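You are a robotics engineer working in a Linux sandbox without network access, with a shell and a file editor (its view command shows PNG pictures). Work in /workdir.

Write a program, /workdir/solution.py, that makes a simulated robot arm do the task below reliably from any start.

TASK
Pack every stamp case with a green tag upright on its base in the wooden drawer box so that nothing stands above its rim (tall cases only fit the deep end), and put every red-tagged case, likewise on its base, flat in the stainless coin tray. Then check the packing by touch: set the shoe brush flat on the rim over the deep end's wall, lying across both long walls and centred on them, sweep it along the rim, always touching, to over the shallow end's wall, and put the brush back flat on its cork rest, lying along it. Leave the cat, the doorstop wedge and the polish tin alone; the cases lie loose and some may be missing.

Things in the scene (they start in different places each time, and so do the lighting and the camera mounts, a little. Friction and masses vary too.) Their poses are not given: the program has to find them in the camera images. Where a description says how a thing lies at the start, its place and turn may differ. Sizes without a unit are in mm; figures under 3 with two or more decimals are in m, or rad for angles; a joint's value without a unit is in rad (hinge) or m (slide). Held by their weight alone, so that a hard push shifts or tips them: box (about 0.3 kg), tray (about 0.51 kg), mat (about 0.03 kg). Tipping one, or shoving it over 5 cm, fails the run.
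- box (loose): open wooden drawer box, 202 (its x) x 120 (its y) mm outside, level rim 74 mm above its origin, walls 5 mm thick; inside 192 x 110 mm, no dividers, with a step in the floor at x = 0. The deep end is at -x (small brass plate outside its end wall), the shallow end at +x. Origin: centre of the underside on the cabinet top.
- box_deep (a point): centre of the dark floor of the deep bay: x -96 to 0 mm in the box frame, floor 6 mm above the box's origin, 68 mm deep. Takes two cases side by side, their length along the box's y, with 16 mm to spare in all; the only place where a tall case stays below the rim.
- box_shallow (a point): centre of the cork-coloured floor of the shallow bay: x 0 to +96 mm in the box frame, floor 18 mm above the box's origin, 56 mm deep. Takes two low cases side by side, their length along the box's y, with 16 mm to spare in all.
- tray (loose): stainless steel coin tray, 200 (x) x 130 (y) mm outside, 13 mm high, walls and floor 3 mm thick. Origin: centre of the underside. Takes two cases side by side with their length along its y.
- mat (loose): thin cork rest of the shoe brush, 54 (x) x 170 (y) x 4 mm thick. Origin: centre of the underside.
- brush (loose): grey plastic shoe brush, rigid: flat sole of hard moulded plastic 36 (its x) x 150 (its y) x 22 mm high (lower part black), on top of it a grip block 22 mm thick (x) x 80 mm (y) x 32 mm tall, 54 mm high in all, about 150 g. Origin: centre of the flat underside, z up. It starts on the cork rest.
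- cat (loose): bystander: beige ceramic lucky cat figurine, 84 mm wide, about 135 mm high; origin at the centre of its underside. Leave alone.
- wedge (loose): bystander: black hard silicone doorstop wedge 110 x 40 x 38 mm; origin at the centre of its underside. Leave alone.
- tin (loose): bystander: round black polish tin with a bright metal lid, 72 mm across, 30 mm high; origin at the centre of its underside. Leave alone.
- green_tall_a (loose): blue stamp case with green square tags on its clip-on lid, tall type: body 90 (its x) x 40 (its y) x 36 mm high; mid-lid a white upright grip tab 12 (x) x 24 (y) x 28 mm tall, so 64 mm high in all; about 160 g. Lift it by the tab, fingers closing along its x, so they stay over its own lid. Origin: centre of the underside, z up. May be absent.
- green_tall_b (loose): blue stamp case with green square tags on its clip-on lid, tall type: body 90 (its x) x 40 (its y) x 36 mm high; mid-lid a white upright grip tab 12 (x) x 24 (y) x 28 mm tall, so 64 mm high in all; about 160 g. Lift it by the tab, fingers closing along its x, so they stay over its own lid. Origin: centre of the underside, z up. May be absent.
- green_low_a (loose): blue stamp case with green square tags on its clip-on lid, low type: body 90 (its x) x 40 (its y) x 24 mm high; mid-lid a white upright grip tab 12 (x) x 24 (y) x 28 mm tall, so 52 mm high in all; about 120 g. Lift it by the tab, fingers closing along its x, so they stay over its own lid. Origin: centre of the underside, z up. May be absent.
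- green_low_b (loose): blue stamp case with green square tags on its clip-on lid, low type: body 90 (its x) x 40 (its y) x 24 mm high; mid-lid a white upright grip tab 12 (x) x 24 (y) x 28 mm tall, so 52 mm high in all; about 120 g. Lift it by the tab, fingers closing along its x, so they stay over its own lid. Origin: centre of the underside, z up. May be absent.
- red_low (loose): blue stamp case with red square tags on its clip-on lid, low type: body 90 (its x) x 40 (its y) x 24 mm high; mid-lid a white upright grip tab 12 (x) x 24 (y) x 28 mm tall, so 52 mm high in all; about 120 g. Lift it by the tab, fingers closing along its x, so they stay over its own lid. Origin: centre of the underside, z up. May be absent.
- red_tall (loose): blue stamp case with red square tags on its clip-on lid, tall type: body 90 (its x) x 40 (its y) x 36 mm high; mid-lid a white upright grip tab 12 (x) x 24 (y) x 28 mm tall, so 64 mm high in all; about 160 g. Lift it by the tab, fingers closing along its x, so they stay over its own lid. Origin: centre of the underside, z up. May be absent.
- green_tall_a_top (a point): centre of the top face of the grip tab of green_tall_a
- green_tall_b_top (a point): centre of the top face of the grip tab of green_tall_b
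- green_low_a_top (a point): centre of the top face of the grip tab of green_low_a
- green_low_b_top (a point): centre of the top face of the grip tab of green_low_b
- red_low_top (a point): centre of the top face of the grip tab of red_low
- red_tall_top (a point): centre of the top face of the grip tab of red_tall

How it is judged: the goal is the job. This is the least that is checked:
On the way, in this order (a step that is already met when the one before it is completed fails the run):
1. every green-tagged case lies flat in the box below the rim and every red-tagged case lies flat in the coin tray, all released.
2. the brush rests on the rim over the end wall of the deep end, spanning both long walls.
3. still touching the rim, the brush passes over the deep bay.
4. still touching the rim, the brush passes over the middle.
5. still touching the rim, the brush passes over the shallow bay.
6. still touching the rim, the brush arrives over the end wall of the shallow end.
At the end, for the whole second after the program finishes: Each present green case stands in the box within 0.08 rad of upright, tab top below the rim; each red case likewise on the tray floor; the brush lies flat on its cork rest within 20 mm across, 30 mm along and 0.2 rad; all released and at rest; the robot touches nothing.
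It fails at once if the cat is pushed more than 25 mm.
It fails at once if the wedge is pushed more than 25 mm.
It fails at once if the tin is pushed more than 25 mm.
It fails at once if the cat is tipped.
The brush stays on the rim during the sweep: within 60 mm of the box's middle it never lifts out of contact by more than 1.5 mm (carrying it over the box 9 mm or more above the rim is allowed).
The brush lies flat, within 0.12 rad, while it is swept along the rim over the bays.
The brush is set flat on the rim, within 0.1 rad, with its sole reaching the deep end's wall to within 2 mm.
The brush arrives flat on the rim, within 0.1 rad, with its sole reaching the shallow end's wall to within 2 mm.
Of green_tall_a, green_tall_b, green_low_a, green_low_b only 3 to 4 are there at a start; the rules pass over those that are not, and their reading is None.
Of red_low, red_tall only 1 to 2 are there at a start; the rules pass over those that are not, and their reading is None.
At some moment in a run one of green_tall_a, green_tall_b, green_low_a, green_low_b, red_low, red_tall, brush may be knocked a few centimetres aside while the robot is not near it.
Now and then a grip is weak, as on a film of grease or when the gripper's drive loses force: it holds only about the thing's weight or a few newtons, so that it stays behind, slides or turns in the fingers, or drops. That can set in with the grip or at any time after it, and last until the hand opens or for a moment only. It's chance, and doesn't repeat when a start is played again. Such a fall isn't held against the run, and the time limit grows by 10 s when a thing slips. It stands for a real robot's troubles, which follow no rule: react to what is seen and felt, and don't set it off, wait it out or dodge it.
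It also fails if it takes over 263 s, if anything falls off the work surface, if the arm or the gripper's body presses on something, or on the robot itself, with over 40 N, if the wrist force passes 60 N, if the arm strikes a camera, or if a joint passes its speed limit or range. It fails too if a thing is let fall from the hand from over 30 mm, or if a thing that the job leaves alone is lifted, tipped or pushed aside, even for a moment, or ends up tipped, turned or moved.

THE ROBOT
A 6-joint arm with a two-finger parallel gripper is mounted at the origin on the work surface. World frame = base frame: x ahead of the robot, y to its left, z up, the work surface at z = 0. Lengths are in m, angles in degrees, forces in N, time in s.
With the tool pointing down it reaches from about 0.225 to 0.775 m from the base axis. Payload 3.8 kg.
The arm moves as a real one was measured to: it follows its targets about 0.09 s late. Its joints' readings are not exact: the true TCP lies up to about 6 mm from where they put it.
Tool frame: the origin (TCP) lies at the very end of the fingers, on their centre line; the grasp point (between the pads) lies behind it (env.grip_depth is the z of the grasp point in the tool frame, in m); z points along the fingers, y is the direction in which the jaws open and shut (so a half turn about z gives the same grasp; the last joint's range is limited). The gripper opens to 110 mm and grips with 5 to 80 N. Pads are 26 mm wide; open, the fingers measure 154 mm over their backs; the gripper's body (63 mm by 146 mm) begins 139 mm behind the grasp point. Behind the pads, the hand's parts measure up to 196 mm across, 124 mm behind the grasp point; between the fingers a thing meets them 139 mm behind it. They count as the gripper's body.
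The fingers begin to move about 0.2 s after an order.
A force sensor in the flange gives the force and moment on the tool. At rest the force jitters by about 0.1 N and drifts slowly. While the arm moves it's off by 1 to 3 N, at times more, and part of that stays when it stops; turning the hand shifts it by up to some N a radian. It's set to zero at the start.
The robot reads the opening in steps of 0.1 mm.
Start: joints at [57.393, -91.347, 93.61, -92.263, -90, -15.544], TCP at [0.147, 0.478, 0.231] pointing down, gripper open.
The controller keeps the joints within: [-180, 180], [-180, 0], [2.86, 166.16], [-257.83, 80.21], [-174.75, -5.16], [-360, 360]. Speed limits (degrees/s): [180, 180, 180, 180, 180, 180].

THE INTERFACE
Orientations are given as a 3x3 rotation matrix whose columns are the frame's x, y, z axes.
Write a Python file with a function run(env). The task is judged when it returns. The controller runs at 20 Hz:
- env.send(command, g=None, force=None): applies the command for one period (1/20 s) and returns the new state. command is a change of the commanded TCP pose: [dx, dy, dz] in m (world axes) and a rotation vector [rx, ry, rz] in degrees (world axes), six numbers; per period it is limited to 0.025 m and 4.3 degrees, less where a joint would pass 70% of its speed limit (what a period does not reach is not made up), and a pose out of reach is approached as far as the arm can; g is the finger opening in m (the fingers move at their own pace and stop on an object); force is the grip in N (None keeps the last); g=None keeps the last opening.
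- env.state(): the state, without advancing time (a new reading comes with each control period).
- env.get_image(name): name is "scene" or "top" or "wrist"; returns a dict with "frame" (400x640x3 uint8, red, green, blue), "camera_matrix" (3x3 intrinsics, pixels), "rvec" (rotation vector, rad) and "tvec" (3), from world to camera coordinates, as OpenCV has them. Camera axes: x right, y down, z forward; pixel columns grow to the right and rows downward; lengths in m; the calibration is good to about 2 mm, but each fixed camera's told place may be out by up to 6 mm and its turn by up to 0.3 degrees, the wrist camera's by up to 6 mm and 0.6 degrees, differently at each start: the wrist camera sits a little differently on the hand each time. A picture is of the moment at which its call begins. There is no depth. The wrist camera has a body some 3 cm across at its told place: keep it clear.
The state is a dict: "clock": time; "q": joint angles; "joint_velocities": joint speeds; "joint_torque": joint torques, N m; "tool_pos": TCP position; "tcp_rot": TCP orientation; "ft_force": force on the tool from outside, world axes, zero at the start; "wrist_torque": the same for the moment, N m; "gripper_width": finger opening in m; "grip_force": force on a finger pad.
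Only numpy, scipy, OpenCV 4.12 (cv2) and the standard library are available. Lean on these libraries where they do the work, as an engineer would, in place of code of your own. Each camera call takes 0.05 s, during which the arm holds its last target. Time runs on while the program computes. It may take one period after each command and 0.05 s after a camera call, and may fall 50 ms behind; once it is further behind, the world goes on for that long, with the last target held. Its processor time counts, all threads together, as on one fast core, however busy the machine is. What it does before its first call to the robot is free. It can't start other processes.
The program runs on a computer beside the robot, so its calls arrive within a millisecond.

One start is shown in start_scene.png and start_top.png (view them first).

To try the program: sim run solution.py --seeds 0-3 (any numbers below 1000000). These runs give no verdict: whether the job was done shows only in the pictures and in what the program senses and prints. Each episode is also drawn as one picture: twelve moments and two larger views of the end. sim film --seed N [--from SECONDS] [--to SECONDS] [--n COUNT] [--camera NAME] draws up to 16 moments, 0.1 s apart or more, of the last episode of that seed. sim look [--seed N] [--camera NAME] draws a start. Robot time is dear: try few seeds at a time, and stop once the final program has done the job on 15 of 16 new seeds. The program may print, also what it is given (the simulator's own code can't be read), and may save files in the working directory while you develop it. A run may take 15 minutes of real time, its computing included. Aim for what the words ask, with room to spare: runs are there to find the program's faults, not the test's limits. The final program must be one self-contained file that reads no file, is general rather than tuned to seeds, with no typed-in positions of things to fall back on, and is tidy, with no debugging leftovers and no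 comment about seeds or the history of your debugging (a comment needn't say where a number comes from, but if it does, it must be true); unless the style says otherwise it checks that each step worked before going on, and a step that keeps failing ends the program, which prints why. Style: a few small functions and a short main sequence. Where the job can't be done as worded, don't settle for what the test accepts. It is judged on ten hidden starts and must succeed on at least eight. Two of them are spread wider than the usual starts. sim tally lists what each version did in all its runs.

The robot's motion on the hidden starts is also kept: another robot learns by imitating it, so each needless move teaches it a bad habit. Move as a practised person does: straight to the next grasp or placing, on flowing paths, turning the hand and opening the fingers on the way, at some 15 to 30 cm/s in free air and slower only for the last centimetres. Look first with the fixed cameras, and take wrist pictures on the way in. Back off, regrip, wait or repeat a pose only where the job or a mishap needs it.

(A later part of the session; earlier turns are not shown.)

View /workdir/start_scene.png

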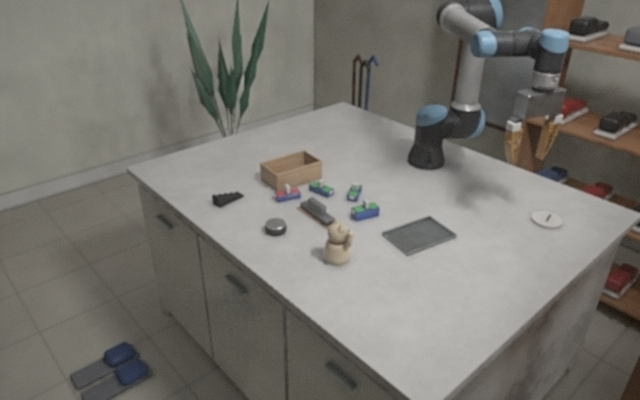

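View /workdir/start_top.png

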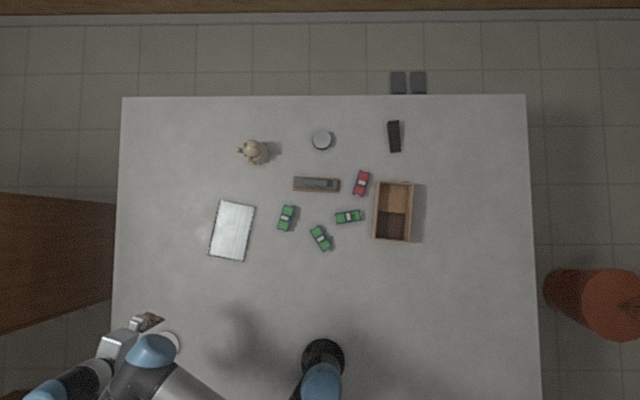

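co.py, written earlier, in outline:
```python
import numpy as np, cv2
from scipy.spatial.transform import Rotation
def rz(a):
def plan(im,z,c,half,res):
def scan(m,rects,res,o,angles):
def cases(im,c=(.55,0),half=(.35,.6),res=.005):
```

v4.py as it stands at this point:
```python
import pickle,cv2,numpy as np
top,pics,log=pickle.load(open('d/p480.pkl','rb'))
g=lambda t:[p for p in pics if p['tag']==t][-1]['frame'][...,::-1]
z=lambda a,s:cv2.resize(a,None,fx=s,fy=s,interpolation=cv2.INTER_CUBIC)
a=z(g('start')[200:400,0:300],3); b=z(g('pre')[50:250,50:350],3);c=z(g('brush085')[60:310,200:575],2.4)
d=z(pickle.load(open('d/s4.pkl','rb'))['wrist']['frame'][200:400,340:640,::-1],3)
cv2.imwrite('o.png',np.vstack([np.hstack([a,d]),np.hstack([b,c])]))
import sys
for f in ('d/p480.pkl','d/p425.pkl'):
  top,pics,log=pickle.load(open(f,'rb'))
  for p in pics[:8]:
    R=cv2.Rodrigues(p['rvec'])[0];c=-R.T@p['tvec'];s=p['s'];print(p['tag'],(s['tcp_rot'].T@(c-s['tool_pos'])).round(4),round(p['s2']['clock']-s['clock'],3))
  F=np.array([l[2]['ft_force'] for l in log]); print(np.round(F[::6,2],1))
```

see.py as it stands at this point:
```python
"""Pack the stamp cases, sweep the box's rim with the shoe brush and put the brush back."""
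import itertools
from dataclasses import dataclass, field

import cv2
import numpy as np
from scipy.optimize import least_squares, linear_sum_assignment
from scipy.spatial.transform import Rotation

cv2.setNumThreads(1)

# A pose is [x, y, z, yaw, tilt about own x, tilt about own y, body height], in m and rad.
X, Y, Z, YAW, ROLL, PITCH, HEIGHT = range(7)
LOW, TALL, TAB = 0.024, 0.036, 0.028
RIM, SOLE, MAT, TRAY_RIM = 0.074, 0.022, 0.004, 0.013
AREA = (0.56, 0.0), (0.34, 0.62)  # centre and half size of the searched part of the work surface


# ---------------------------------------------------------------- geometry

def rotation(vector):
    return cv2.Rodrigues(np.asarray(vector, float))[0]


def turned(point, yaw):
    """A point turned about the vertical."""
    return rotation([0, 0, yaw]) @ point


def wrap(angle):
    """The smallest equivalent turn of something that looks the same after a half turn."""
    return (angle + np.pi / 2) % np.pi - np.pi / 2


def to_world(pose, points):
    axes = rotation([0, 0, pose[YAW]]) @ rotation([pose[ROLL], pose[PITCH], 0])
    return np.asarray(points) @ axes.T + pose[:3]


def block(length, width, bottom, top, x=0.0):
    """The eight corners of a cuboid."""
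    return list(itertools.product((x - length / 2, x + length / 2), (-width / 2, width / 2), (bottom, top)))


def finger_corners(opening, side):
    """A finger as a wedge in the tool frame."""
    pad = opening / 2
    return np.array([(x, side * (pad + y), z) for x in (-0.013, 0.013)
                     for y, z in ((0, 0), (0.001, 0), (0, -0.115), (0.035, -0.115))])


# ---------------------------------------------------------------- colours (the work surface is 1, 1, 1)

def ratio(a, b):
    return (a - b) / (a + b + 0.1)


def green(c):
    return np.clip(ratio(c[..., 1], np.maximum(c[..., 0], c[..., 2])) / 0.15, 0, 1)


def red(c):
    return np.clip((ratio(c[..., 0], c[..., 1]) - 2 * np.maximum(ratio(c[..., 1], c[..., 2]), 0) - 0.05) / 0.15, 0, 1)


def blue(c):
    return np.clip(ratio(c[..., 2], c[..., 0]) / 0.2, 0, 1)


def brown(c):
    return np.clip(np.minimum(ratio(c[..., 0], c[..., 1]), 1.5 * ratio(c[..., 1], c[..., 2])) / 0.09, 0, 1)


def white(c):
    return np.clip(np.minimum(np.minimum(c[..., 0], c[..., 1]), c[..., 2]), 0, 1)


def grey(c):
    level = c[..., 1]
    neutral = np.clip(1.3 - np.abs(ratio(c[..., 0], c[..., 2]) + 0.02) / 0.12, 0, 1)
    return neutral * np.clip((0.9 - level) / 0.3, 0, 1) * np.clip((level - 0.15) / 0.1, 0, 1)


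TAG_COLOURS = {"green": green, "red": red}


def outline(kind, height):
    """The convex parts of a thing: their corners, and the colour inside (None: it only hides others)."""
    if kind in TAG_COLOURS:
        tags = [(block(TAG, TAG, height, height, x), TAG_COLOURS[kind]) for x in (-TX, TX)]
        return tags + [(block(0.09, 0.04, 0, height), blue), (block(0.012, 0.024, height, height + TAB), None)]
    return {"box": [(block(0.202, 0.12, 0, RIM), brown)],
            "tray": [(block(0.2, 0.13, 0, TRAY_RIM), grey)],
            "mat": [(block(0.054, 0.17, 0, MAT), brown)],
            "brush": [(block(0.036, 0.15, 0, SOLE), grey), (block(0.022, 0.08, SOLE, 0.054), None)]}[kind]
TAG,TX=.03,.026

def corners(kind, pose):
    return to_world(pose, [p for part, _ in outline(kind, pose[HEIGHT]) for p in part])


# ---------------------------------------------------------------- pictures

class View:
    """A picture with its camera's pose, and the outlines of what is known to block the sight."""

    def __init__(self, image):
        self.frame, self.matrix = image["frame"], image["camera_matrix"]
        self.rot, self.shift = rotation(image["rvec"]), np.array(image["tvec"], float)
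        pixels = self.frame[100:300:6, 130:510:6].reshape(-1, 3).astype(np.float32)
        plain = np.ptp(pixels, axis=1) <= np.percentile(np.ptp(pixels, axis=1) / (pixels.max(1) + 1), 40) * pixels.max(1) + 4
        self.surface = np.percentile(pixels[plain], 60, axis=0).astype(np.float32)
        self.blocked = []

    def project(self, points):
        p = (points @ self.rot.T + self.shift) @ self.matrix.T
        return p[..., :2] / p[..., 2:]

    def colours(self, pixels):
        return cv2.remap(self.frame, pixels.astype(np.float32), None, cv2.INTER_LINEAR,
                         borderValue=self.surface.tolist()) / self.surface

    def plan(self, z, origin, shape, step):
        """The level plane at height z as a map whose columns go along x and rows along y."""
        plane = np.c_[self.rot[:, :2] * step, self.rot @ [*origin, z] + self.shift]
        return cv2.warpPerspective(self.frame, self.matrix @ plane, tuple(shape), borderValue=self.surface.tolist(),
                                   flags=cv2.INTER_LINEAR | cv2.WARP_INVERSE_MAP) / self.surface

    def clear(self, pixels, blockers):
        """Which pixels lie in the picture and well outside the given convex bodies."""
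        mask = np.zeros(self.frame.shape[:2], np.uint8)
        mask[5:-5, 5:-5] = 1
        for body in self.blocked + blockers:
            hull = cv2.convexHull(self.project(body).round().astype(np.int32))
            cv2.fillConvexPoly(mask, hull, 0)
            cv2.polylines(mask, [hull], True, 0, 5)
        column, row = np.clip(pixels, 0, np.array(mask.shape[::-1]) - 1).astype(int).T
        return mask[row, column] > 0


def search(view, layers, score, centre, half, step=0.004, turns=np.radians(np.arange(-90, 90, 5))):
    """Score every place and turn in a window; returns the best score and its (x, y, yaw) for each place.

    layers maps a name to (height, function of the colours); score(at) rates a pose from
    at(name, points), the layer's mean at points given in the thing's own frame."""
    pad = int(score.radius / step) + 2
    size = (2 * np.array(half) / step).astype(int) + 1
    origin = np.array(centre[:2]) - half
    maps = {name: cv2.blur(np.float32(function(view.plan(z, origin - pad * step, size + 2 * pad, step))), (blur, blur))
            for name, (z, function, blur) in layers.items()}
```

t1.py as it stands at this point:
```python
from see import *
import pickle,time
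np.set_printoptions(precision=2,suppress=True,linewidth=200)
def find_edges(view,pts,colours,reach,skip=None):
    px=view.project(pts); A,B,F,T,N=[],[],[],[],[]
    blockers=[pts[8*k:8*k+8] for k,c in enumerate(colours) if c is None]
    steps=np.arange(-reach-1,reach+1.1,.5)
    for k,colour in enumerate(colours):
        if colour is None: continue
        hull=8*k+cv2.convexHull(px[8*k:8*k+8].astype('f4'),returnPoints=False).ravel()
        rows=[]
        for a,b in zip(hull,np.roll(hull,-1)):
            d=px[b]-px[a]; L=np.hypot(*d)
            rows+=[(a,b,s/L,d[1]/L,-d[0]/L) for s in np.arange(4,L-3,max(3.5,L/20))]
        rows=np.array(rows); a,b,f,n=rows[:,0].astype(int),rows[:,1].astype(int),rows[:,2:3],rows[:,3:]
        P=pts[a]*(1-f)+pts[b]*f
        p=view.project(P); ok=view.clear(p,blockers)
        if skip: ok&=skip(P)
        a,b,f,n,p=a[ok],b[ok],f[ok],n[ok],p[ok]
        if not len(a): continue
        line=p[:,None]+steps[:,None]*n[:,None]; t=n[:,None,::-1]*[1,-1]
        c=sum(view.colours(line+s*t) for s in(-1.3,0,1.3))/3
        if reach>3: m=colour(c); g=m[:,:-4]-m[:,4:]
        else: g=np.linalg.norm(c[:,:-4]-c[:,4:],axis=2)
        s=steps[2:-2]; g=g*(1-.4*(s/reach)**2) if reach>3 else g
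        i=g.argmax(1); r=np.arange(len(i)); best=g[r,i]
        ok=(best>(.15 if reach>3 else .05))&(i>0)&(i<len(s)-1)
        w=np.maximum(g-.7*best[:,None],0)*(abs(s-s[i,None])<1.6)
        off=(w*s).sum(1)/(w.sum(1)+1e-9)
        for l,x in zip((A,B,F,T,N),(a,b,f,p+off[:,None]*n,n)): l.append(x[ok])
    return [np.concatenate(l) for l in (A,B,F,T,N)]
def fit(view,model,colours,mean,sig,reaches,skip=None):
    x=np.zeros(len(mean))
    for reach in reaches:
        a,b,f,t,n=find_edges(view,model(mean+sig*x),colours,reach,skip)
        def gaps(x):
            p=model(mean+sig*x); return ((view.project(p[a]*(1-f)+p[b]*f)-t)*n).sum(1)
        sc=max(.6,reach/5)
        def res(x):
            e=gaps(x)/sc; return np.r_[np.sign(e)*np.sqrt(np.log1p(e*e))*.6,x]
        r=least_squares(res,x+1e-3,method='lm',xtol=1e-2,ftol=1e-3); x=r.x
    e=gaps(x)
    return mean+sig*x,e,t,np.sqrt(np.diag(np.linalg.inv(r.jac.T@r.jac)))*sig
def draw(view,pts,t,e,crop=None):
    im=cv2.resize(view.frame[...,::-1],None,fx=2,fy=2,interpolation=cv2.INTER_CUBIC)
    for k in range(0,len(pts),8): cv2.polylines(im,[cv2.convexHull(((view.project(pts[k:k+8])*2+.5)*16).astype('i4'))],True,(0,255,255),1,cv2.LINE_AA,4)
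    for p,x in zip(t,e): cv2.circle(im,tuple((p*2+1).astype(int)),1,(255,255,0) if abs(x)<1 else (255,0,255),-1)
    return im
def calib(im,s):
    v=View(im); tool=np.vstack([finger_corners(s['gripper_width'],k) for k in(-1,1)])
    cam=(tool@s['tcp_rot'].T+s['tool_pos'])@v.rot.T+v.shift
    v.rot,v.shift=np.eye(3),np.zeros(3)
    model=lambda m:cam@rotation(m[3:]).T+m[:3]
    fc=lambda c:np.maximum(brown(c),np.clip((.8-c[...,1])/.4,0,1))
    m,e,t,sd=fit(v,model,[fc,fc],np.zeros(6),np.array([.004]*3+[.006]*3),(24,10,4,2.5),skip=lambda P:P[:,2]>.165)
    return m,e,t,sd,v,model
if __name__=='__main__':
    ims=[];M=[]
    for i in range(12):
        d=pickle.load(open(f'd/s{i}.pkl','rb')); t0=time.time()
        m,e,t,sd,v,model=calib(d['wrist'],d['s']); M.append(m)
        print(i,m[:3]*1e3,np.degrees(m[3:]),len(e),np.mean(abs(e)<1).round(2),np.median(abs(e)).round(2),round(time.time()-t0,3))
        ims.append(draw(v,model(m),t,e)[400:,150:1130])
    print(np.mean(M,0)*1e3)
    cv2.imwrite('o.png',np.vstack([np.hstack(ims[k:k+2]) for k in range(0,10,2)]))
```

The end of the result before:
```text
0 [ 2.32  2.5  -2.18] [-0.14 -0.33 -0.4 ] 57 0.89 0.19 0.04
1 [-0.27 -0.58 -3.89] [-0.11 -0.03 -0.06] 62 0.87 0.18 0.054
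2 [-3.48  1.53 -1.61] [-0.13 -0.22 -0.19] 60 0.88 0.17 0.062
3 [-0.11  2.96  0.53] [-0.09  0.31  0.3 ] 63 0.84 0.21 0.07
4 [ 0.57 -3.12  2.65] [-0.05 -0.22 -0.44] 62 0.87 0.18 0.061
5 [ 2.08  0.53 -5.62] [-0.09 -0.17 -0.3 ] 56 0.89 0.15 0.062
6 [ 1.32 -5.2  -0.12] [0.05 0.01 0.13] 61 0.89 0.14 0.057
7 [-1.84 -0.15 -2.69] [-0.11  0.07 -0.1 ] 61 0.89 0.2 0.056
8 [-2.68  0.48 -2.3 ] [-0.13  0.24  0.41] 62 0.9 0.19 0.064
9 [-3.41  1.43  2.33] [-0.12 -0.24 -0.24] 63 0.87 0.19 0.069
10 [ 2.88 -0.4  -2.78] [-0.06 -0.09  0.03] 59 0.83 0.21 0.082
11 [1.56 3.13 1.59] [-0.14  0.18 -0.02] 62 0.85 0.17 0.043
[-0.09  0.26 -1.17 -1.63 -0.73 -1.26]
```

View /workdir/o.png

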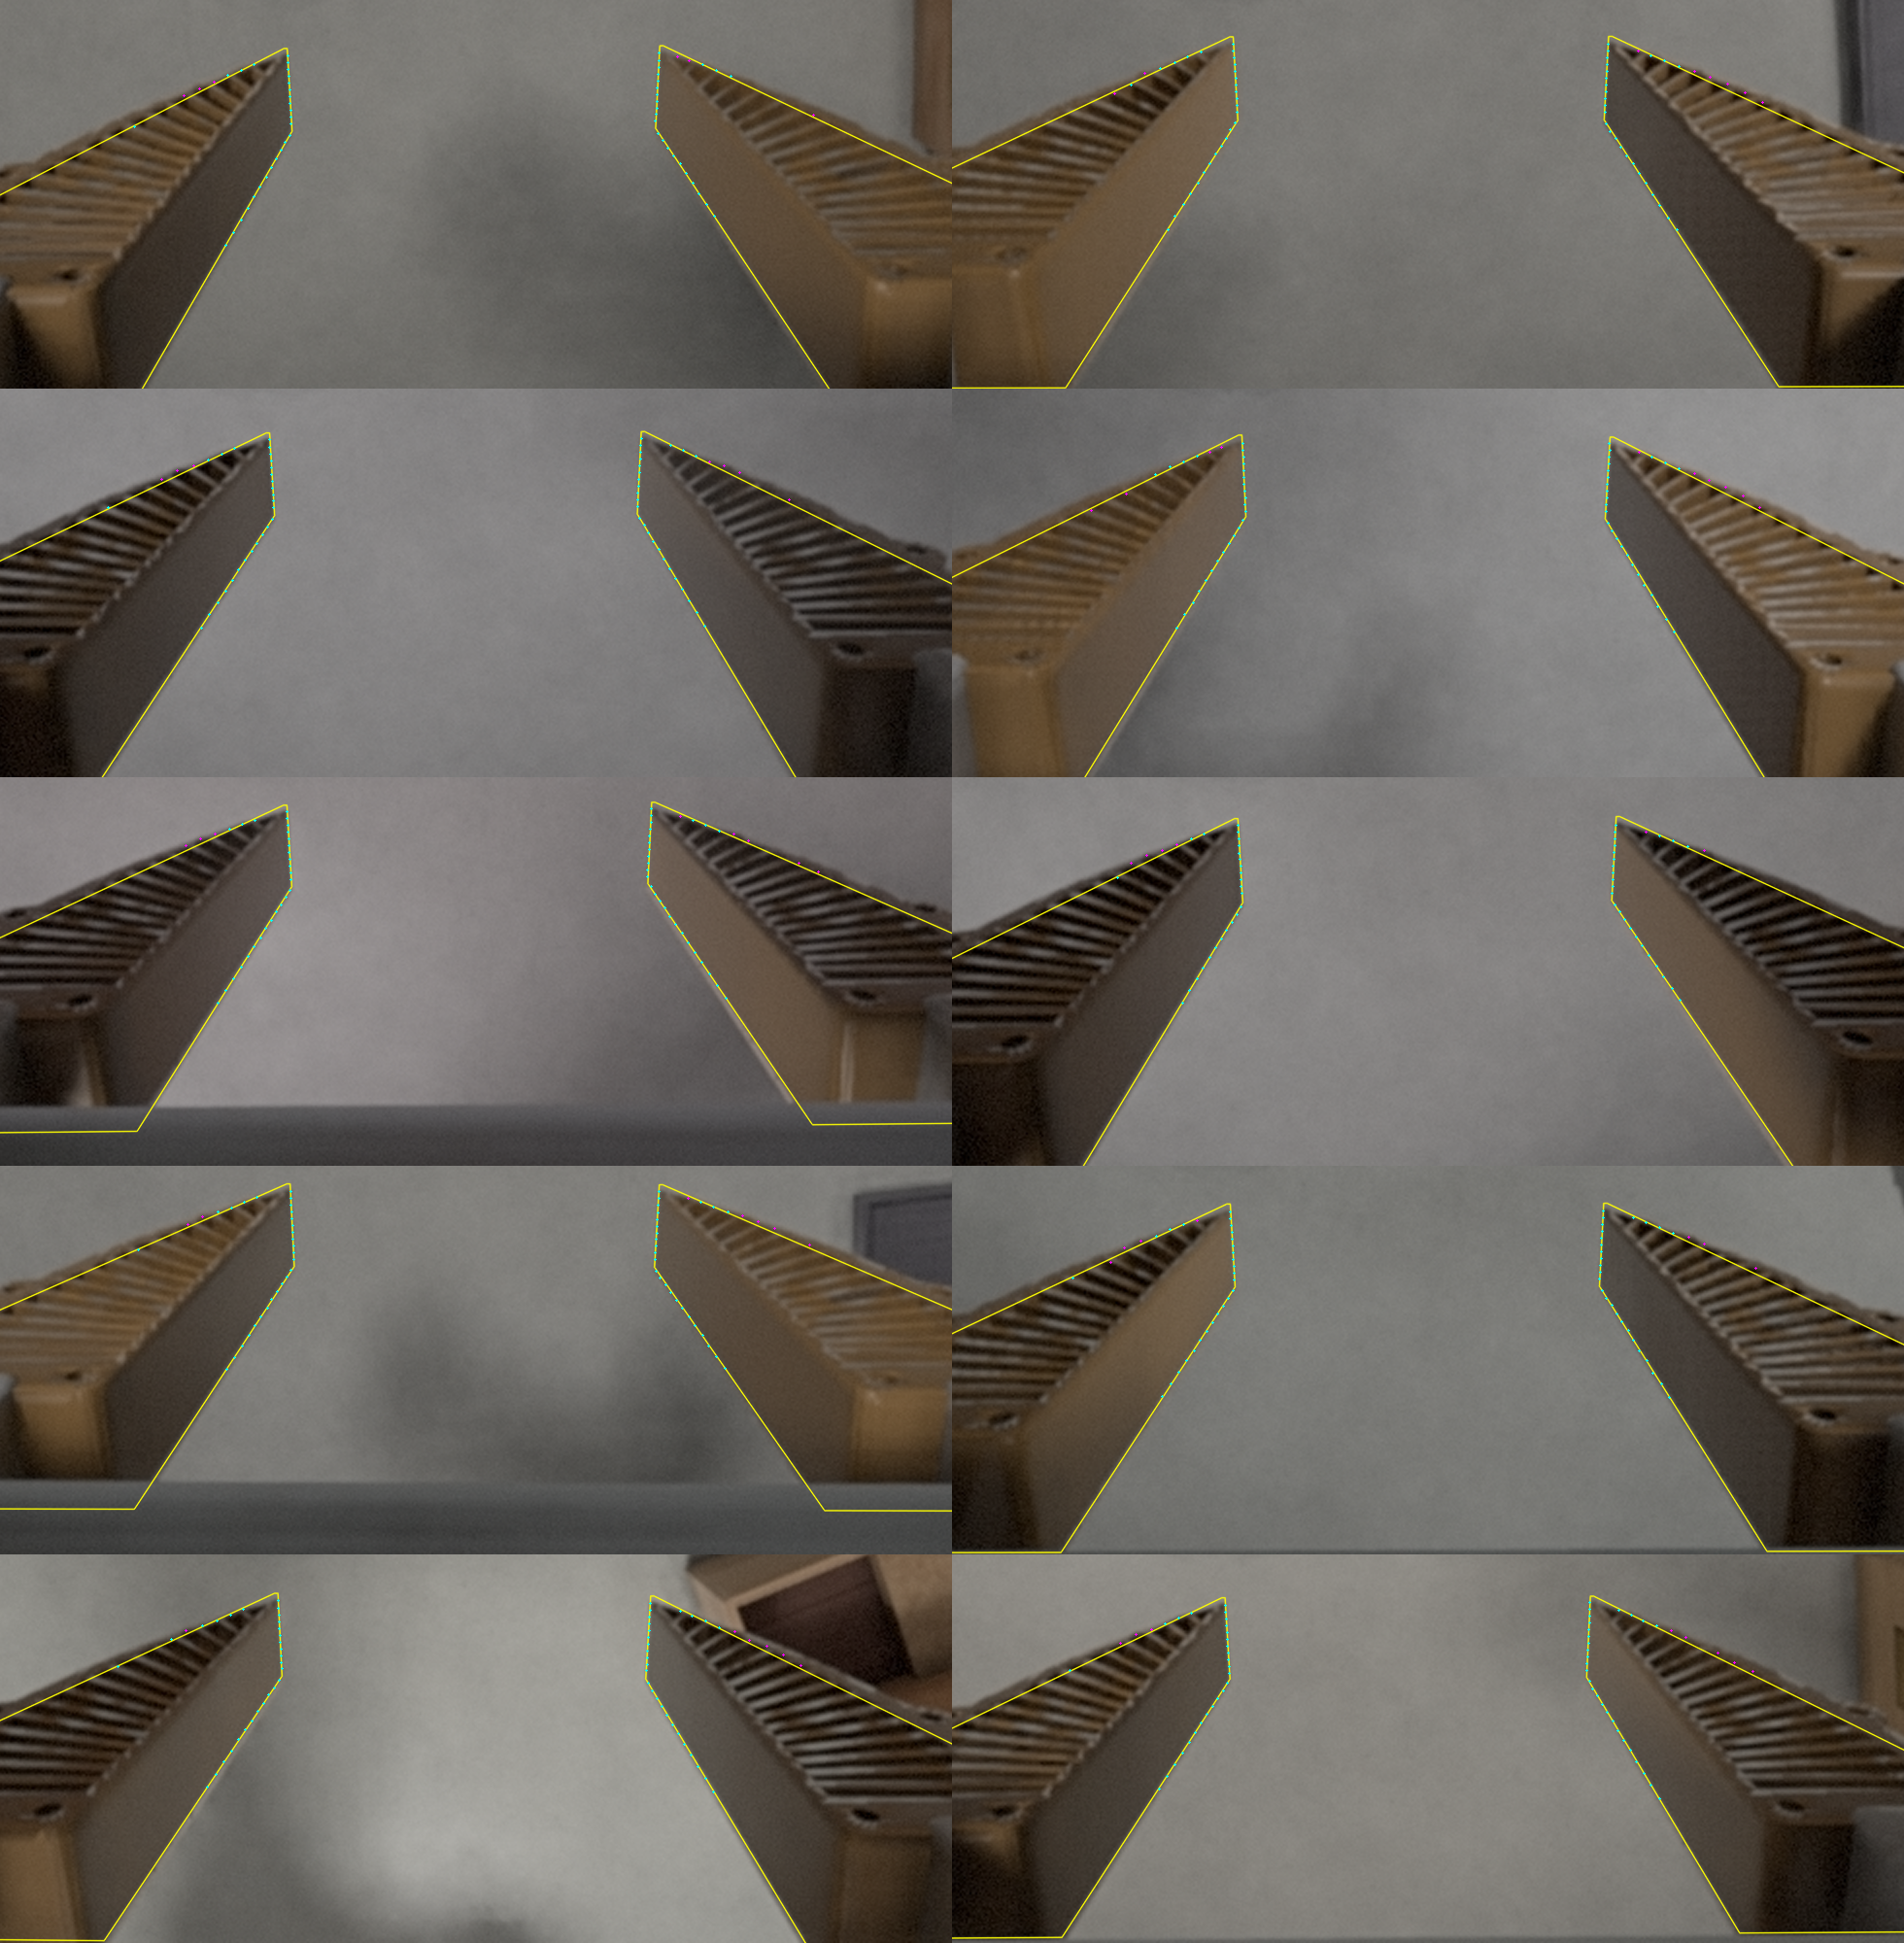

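```bash
cd /workdir; sed -i 's/((0, 0), (0.001, 0), (0, -0.115), (0.035, -0.115))/((0, 0), (0.0003, 0), (0, -0.14), (0.052, -0.14))/' see.py; sed -i 's/,skip=lambda P:P\[:,2\]>.165//' t1.py; python3 t1.py
cat > t2.py <<'E'
from t1 import *
import co,see
def wview(p,m):
    v=View(p); R=rotation(m[3:]); v.rot,v.shift=R@v.rot,R@v.shift+m[:3]; s=p['s']
    v.blocked=[finger_corners(s['gripper_width'],k)*[1.05,1,1]@s['tcp_rot'].T+s['tool_pos'] for k in(-1,1)]
    return v
def f(v,kind,pose,sig,reaches):
    return fit(v,lambda p:corners(kind,p),[c for _,c in outline(kind,.03)],pose,np.array(sig),reaches)
ims=[]
for fn in ('d/p480.pkl','d/p425.pkl'):
    top,pics,log=pickle.load(open(fn,'rb')); m=calib(pics[0],pics[0]['s'])[0]; print(m*1e3)
    C=sorted([c for c in co.cases(top) if c[0]=='g'],key=lambda c:-c[1])[:2]; box,tray,br=[x[0][1] for x in co.fixtures(top)]
    for kind,c,tags in [('green',c[2],('case_mv','case13','case085','pre')) for c in C]+[('box',box,('box_mv','box','brushbox')),('tray',tray,('tray_mv','tray','placed')),('brush',br+[0,0,np.pi/2],('brush13','brush085'))]:
        print(kind,c*1e3); pose=np.array([c[0],c[1],0,c[2],0,0,.03])
        for p in pics:
            if p['tag'] not in tags: continue
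            v=wview(p,m); s=p['s']
            if kind in('box','tray'): v.blocked.append(np.array(block(.044,.096,0,.042) if p['tag']!='brushbox' else block(.154,.04,0,.03))@s['tcp_rot'].T+s['tool_pos'])
            u=v.project(pose[:3])
            if not(40<u[0]<600 and 30<u[1]<(260 if kind=='green' else 330)) or (kind=='brush' and '425' in fn): continue
            t0=time.time()
            try:q,e,t,sd=f(v,kind,pose,[.01,.01,.004,.1,1e-3,1e-3,.006],(20,8,4,2.5))
            except Exception as ex: print(ex); continue
            print('  ',p['tag'].ljust(8),u.round(),q[[0,1,2,3,6]]*1e3,'lid',round((q[2]+q[6])*1e3,1),sd[[0,1,2,3,6]]*1e3,len(e),np.mean(abs(e)<1).round(2),np.median(abs(e)).round(2),round(time.time()-t0,3))
            if p['tag'] in('case085','box','tray','brush085','brushbox'): ims.append(draw(v,corners(kind,q),t,e)[40:640,340:980])
            pose[[0,1,3]]=q[[0,1,3]]
while len(ims)%3: ims.append(ims[0]*0)
cv2.imwrite('o.png',np.vstack([np.hstack(ims[k:k+3]) for k in range(0,min(12,len(ims)),3)]))
E
python3 t2.py
```

View /workdir/o.png

```text
0 [ 2.42  2.19 -2.16] [-0.24 -0.36 -0.46] 79 0.81 0.19 0.071
1 [ 0.44 -1.06 -3.77] [-0.26 -0.18  0.09] 75 0.87 0.19 0.058
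2 [-3.71  1.12 -1.47] [-0.27 -0.18 -0.27] 79 0.81 0.21 0.066
3 [0.12 2.87 0.63] [-0.14  0.26  0.36] 73 0.84 0.23 0.069
4 [ 0.63 -3.27  2.68] [-0.11 -0.22 -0.37] 75 0.84 0.25 0.068
5 [ 2.04  0.19 -5.46] [-0.2  -0.17 -0.34] 76 0.84 0.22 0.065
6 [ 1.21 -5.17 -0.15] [0.01 0.03 0.09] 76 0.79 0.24 0.068
7 [-1.69 -0.85 -2.51] [-0.3   0.03 -0.08] 72 0.9 0.22 0.071
8 [-2.33  0.74 -2.32] [-0.09  0.17  0.55] 66 0.88 0.15 0.076
9 [-3.26  1.49  2.3 ] [-0.15 -0.27 -0.22] 80 0.8 0.16 0.081
10 [ 2.77  0.41 -2.86] [ 0.15 -0.08 -0.03] 73 0.85 0.18 0.086
11 [0.71 3.   1.67] [-0.19  0.39  0.01] 76 0.83 0.27 0.055
[-0.05  0.14 -1.12 -2.62 -0.83 -1.  ]
[ 0.3  -0.89 -3.92 -3.78 -2.56  0.95]
green [ 560.   -40.  1178.1]
   case_mv  [299. 230.] [ 562.88  -35.9     1.57 1136.02   36.65] lid 38.2 [0.64 0.39 3.   9.87 2.55] 57 0.65 0.56 0.068
   case_mv  [319. 201.] [ 564.52  -36.64    4.72 1128.22   23.59] lid 28.3 [0.31 0.25 2.37 6.29 1.86] 94 0.72 0.38 0.077
   case13   [321. 199.] [ 564.44  -36.46    4.35 1129.61   24.09] lid 28.4 [0.29 0.24 2.46 6.59 2.01] 100 0.69 0.46 0.081
   case085  [322. 211.] [ 564.42  -36.59    5.94 1132.47   23.43] lid 29.4 [0.27 0.2  1.92 5.25 1.46] 93 0.78 0.35 0.071
   case_mv  [256. 229.] [ 565.17  -34.63    1.24 1127.86   30.91] lid 32.1 [0.33 0.17 2.38 5.98 2.26] 86 0.81 0.35 0.082
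   case_mv  [219. 208.] [ 566.5   -35.08   -0.97 1125.7    28.71] lid 27.7 [0.75 0.46 3.39 8.49 3.66] 71 0.76 0.32 0.101
   case_mv  [195. 178.] [ 565.17  -33.81   -0.3  1127.58   32.24] lid 31.9 [0.37 0.19 2.47 5.85 2.35] 116 0.72 0.57 0.088
   case13   [192. 165.] [ 565.26  -33.75   -0.23 1129.24   32.06] lid 31.8 [0.36 0.2  2.8  5.69 2.75] 114 0.74 0.63 0.092
   case085  [174. 172.] [ 565.03  -33.65   -0.08 1126.58   33.48] lid 33.4 [0.29 0.16 2.02 4.82 1.9 ] 141 0.65 0.79 0.049
   pre      [153. 155.] [ 564.64  -33.4    -0.33 1125.57   34.96] lid 34.6 [0.21 0.12 1.54 3.77 1.47] 160 0.62 0.58 0.049
green [ 495.     55.   2487.09]
   case_mv  [317. 251.] [ 499.54   58.13   -1.1  2560.78   19.42] lid 18.3 [0.43 0.4  2.52 6.91 1.8 ] 96 0.91 0.33 0.048
   case_mv  [335. 179.] [ 498.31   59.44   -2.92 2560.57   22.34] lid 19.4 [0.24 0.17 3.33 6.04 3.27] 109 0.8 0.29 0.053
   case_mv  [367. 121.] [ 497.61   60.38   -1.16 2566.77   22.18] lid 21.0 [0.16 0.21 3.22 5.92 3.24] 113 0.73 0.44 0.053
   case_mv  [393.  89.] [ 497.32   60.64   -1.88 2561.17   22.93] lid 21.1 [0.15 0.28 3.32 5.59 3.37] 109 0.77 0.5 0.057
   case13   [397.  85.] [ 497.3    60.72   -1.42 2562.67   22.34] lid 20.9 [0.15 0.3  3.3  5.62 3.36] 110 0.74 0.52 0.057
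   case085  [409.  80.] [ 497.34   60.82    0.1  2563.98   21.43] lid 21.5 [0.13 0.25 2.36 4.65 2.24] 131 0.67 0.56 0.067
   case_mv  [387. 183.] [ 498.15   61.8    -1.29 2560.8    23.67] lid 22.4 [0.16 0.36 2.04 5.28 1.59] 103 0.72 0.34 0.057
   case_mv  [353. 205.] [ 498.22   62.69    1.14 2563.8    20.21] lid 21.3 [0.19 0.27 2.32 5.89 2.15] 115 0.69 0.37 0.051
   case_mv  [326. 207.] [ 498.11   62.95   -0.58 2564.03   21.93] lid 21.3 [0.21 0.32 2.52 6.43 2.28] 90 0.68 0.35 0.051
   case13   [318. 205.] [ 498.14   63.05   -1.01 2564.75   22.13] lid 21.1 [0.22 0.31 2.6  6.87 2.4 ] 86 0.69 0.35 0.045
   case085  [319. 218.] [ 497.99   62.83   -0.25 2561.28   23.34] lid 23.1 [0.23 0.33 2.26 5.71 1.91] 88 0.62 0.64 0.057
   pre      [315. 228.] [ 497.42   63.23   -1.3  2563.83   24.44] lid 23.1 [0.24 0.25 1.64 4.73 1.24] 85 0.65 0.52 0.051
box [ 480. -370.    0.]
   box_mv   [108. 110.] [ 486.16 -360.14    3.7    43.23   30.  ] lid 33.7 [0.25 0.27 0.52 3.36 6.  ] 45 0.93 0.22 0.061
   box_mv   [169. 181.] [ 485.8  -360.48    3.49   36.93   30.  ] lid 33.5 [0.17 0.27 0.41 2.7  6.  ] 72 0.96 0.35 0.053
   box_mv   [224. 219.] [ 486.74 -362.37   -0.54   35.38   30.  ] lid 29.5 [0.31 0.48 1.13 3.39 6.  ] 38 0.97 0.25 0.051
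   box_mv   [271. 241.] [ 486.04 -363.93   -5.78   32.4    30.  ] lid 24.2 [0.42 0.37 0.85 3.75 6.  ] 29 0.79 0.3 0.064
   box_mv   [305. 249.] [ 486.18 -363.08   -5.11   35.53   30.  ] lid 24.9 [0.28 0.48 0.89 5.89 6.  ] 38 0.84 0.33 0.042
   box      [323. 252.] [ 485.51 -361.18    2.72   38.94   30.  ] lid 32.7 [0.26 0.46 1.3  5.58 6.  ] 37 0.81 0.4 0.037
   brushbox [376. 185.] [ 482.37 -369.73   -4.76   44.28   30.  ] lid 25.2 [0.22 0.26 0.47 2.99 6.  ] 58 0.88 0.24 0.07
tray [ 475.    315.   3001.97]
   tray_mv  [529. 187.] [ 473.    312.75    5.96 3018.38   30.  ] lid 36.0 [0.18 0.31 0.54 3.11 6.  ] 74 0.76 0.25 0.089
   tray_mv  [436. 186.] [ 473.63  315.8     6.57 3019.76   30.  ] lid 36.6 [0.19 0.45 0.75 3.34 6.  ] 55 0.84 0.28 0.058
   tray_mv  [369. 189.] [ 474.39  317.2     5.83 3014.81   30.  ] lid 35.8 [0.2  0.38 1.08 3.3  6.  ] 46 0.91 0.1 0.044
   tray_mv  [328. 192.] [ 473.71  317.89    6.71 3017.8    30.  ] lid 36.7 [0.21 0.33 0.87 4.98 6.  ] 40 1.0 0.19 0.042
   tray     [318. 192.] [ 473.96  318.05    6.55 3015.84   30.  ] lid 36.6 [0.2  0.31 0.89 4.59 6.  ] 40 0.98 0.09 0.044
   placed   [319. 217.] [ 474.05  318.32    4.22 3014.73   30.  ] lid 34.2 [0.18 0.16 0.51 3.22 6.  ] 46 0.87 0.18 0.036
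brush [ 670.     80.   3141.59]
   brush13  [315. 196.] [ 681.94   97.34    0.02 3216.22   30.  ] lid 30.0 [0.38 0.56 1.57 7.93 6.  ] 37 0.59 0.75 0.058
   brush085 [331. 186.] [ 687.95   99.31    4.37 3108.52   30.  ] lid 34.4 [0.17 0.16 0.59 3.39 6.  ] 56 0.95 0.21 0.043
[-3.66  1.1  -1.42 -4.55 -3.34 -4.6 ]
green [ 415.  -205.  1570.8]
   case_mv  [564. 208.] [ 421.68 -218.88   -4.38 1482.02   23.79] lid 19.4 [0.27 1.45 2.45 6.49 0.94] 90 0.83 0.52 0.097
   case_mv  [500. 176.] [ 420.34 -215.98   -1.79 1480.46   23.72] lid 21.9 [0.13 0.83 2.33 4.64 1.33] 111 0.95 0.29 0.086
   case_mv  [419. 171.] [ 419.66 -214.93   -3.25 1477.94   25.33] lid 22.1 [0.18 0.49 2.94 4.7  2.48] 108 0.97 0.35 0.089
   case_mv  [358. 182.] [ 418.58 -214.38    1.26 1478.67   19.06] lid 20.3 [0.23 0.21 2.73 5.46 2.52] 113 0.91 0.41 0.09
   case_mv  [325. 193.] [ 418.62 -213.79   -2.18 1477.1    23.39] lid 21.2 [0.25 0.15 2.4  5.72 2.19] 108 0.86 0.34 0.103
   case13   [320. 195.] [ 418.59 -213.74   -2.55 1478.19   23.89] lid 21.3 [0.26 0.16 2.31 5.85 2.06] 107 0.81 0.36 0.108
   case085  [321. 206.] [ 418.54 -213.67   -3.87 1480.27   25.97] lid 22.1 [0.22 0.13 1.77 4.86 1.54] 108 0.8 0.27 0.106
   case_mv  [520. 235.] [ 416.68 -214.53   -3.79 1481.73   24.78] lid 21.0 [0.61 0.44 1.44 5.26 0.68] 118 0.83 0.42 0.049
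green [630.   60.  654.5]
   case_mv  [121. 168.] [634.28  55.57  -5.65 654.26  26.32] lid 20.7 [0.22 0.53 1.59 4.55 0.99] 120 0.84 0.3 0.052
   case_mv  [229. 198.] [633.64  54.58  -3.91 650.21  25.48] lid 21.6 [0.17 0.39 2.17 5.59 1.77] 99 0.87 0.28 0.058
   case_mv  [299. 195.] [633.28  53.98  -0.45 651.08  23.13] lid 22.7 [0.19 0.25 2.48 5.69 2.28] 116 0.75 0.44 0.056
   case13   [312. 191.] [633.42  53.82  -1.25 650.14  23.84] lid 22.6 [0.19 0.22 2.8  5.64 2.72] 119 0.75 0.42 0.055
   case085  [312. 201.] [633.4   53.95  -2.84 649.82  26.27] lid 23.4 [0.17 0.19 1.87 4.91 1.63] 119 0.79 0.41 0.048
   pre      [317. 226.] [633.38  54.06  -1.86 649.86  26.03] lid 24.2 [0.23 0.19 1.42 3.97 1.03] 93 0.83 0.29 0.044
box [ 425.   -385.    139.63]
   box_mv   [540. 193.] [ 429.1  -391.96    2.7   179.42   30.  ] lid 32.7 [0.27 0.47 0.55 5.58 6.  ] 56 0.88 0.23 0.042
   box_mv   [485. 197.] [ 428.14 -393.23    1.71  180.85   30.  ] lid 31.7 [0.27 0.33 0.45 2.84 6.  ] 70 0.91 0.22 0.047
   box_mv   [431. 194.] [ 428.89 -392.38    2.99  180.35   30.  ] lid 33.0 [0.19 0.28 0.47 2.58 6.  ] 57 0.95 0.2 0.032
   box_mv   [384. 180.] [ 428.52 -392.23    3.35  184.28   30.  ] lid 33.3 [0.17 0.27 0.57 2.54 6.  ] 50 0.92 0.21 0.036
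   box_mv   [350. 163.] [ 428.35 -392.18    3.79  187.45   30.  ] lid 33.8 [0.19 0.19 0.55 2.67 6.  ] 54 0.96 0.24 0.033
   box_mv   [328. 147.] [ 427.93 -392.27    3.94  184.8    30.  ] lid 33.9 [0.29 0.16 0.6  2.86 6.  ] 42 0.95 0.18 0.033
   box      [319. 140.] [ 427.96 -392.32    4.11  183.45   30.  ] lid 34.1 [9.83 1.84 0.67 2.85 6.  ] 32 1.0 0.11 0.027
   brushbox [255. 189.] [ 429.08 -390.78    2.81  186.95   30.  ] lid 32.8 [0.16 0.29 0.35 2.79 6.  ] 62 0.98 0.2 0.035
tray [ 600.    400.   3071.78]
   tray_mv  [123. 150.] [ 605.96  388.75    9.76 3113.92   30.  ] lid 39.8 [0.15 0.31 0.45 2.79 6.  ] 78 0.96 0.32 0.043
   tray_mv  [216. 165.] [ 607.08  387.97    8.97 3120.45   30.  ] lid 39.0 [0.24 0.32 0.73 3.22 6.  ] 59 0.75 0.53 0.048
   tray_mv  [278. 179.] [ 596.78  390.55    3.87 3113.49   30.  ] lid 33.9 [0.22 0.35 1.16 3.63 6.  ] 41 0.98 0.12 0.068
   tray_mv  [313. 197.] [ 597.49  392.17   -3.1  3115.1    30.  ] lid 26.9 [0.29 0.58 2.41 5.01 6.  ] 31 0.97 0.14 0.039
   tray     [319. 198.] [ 606.74  394.26   -8.15 3093.66   30.  ] lid 21.8 [0.29 0.44 1.54 7.34 6.  ] 35 0.86 0.4 0.066
   placed   [318. 214.] [ 598.29  393.77   -8.02 3113.25   30.  ] lid 22.0 [0.16 0.22 0.61 3.21 6.  ] 45 0.96 0.18 0.044
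brush [ 740.   -280.   4188.79]
```

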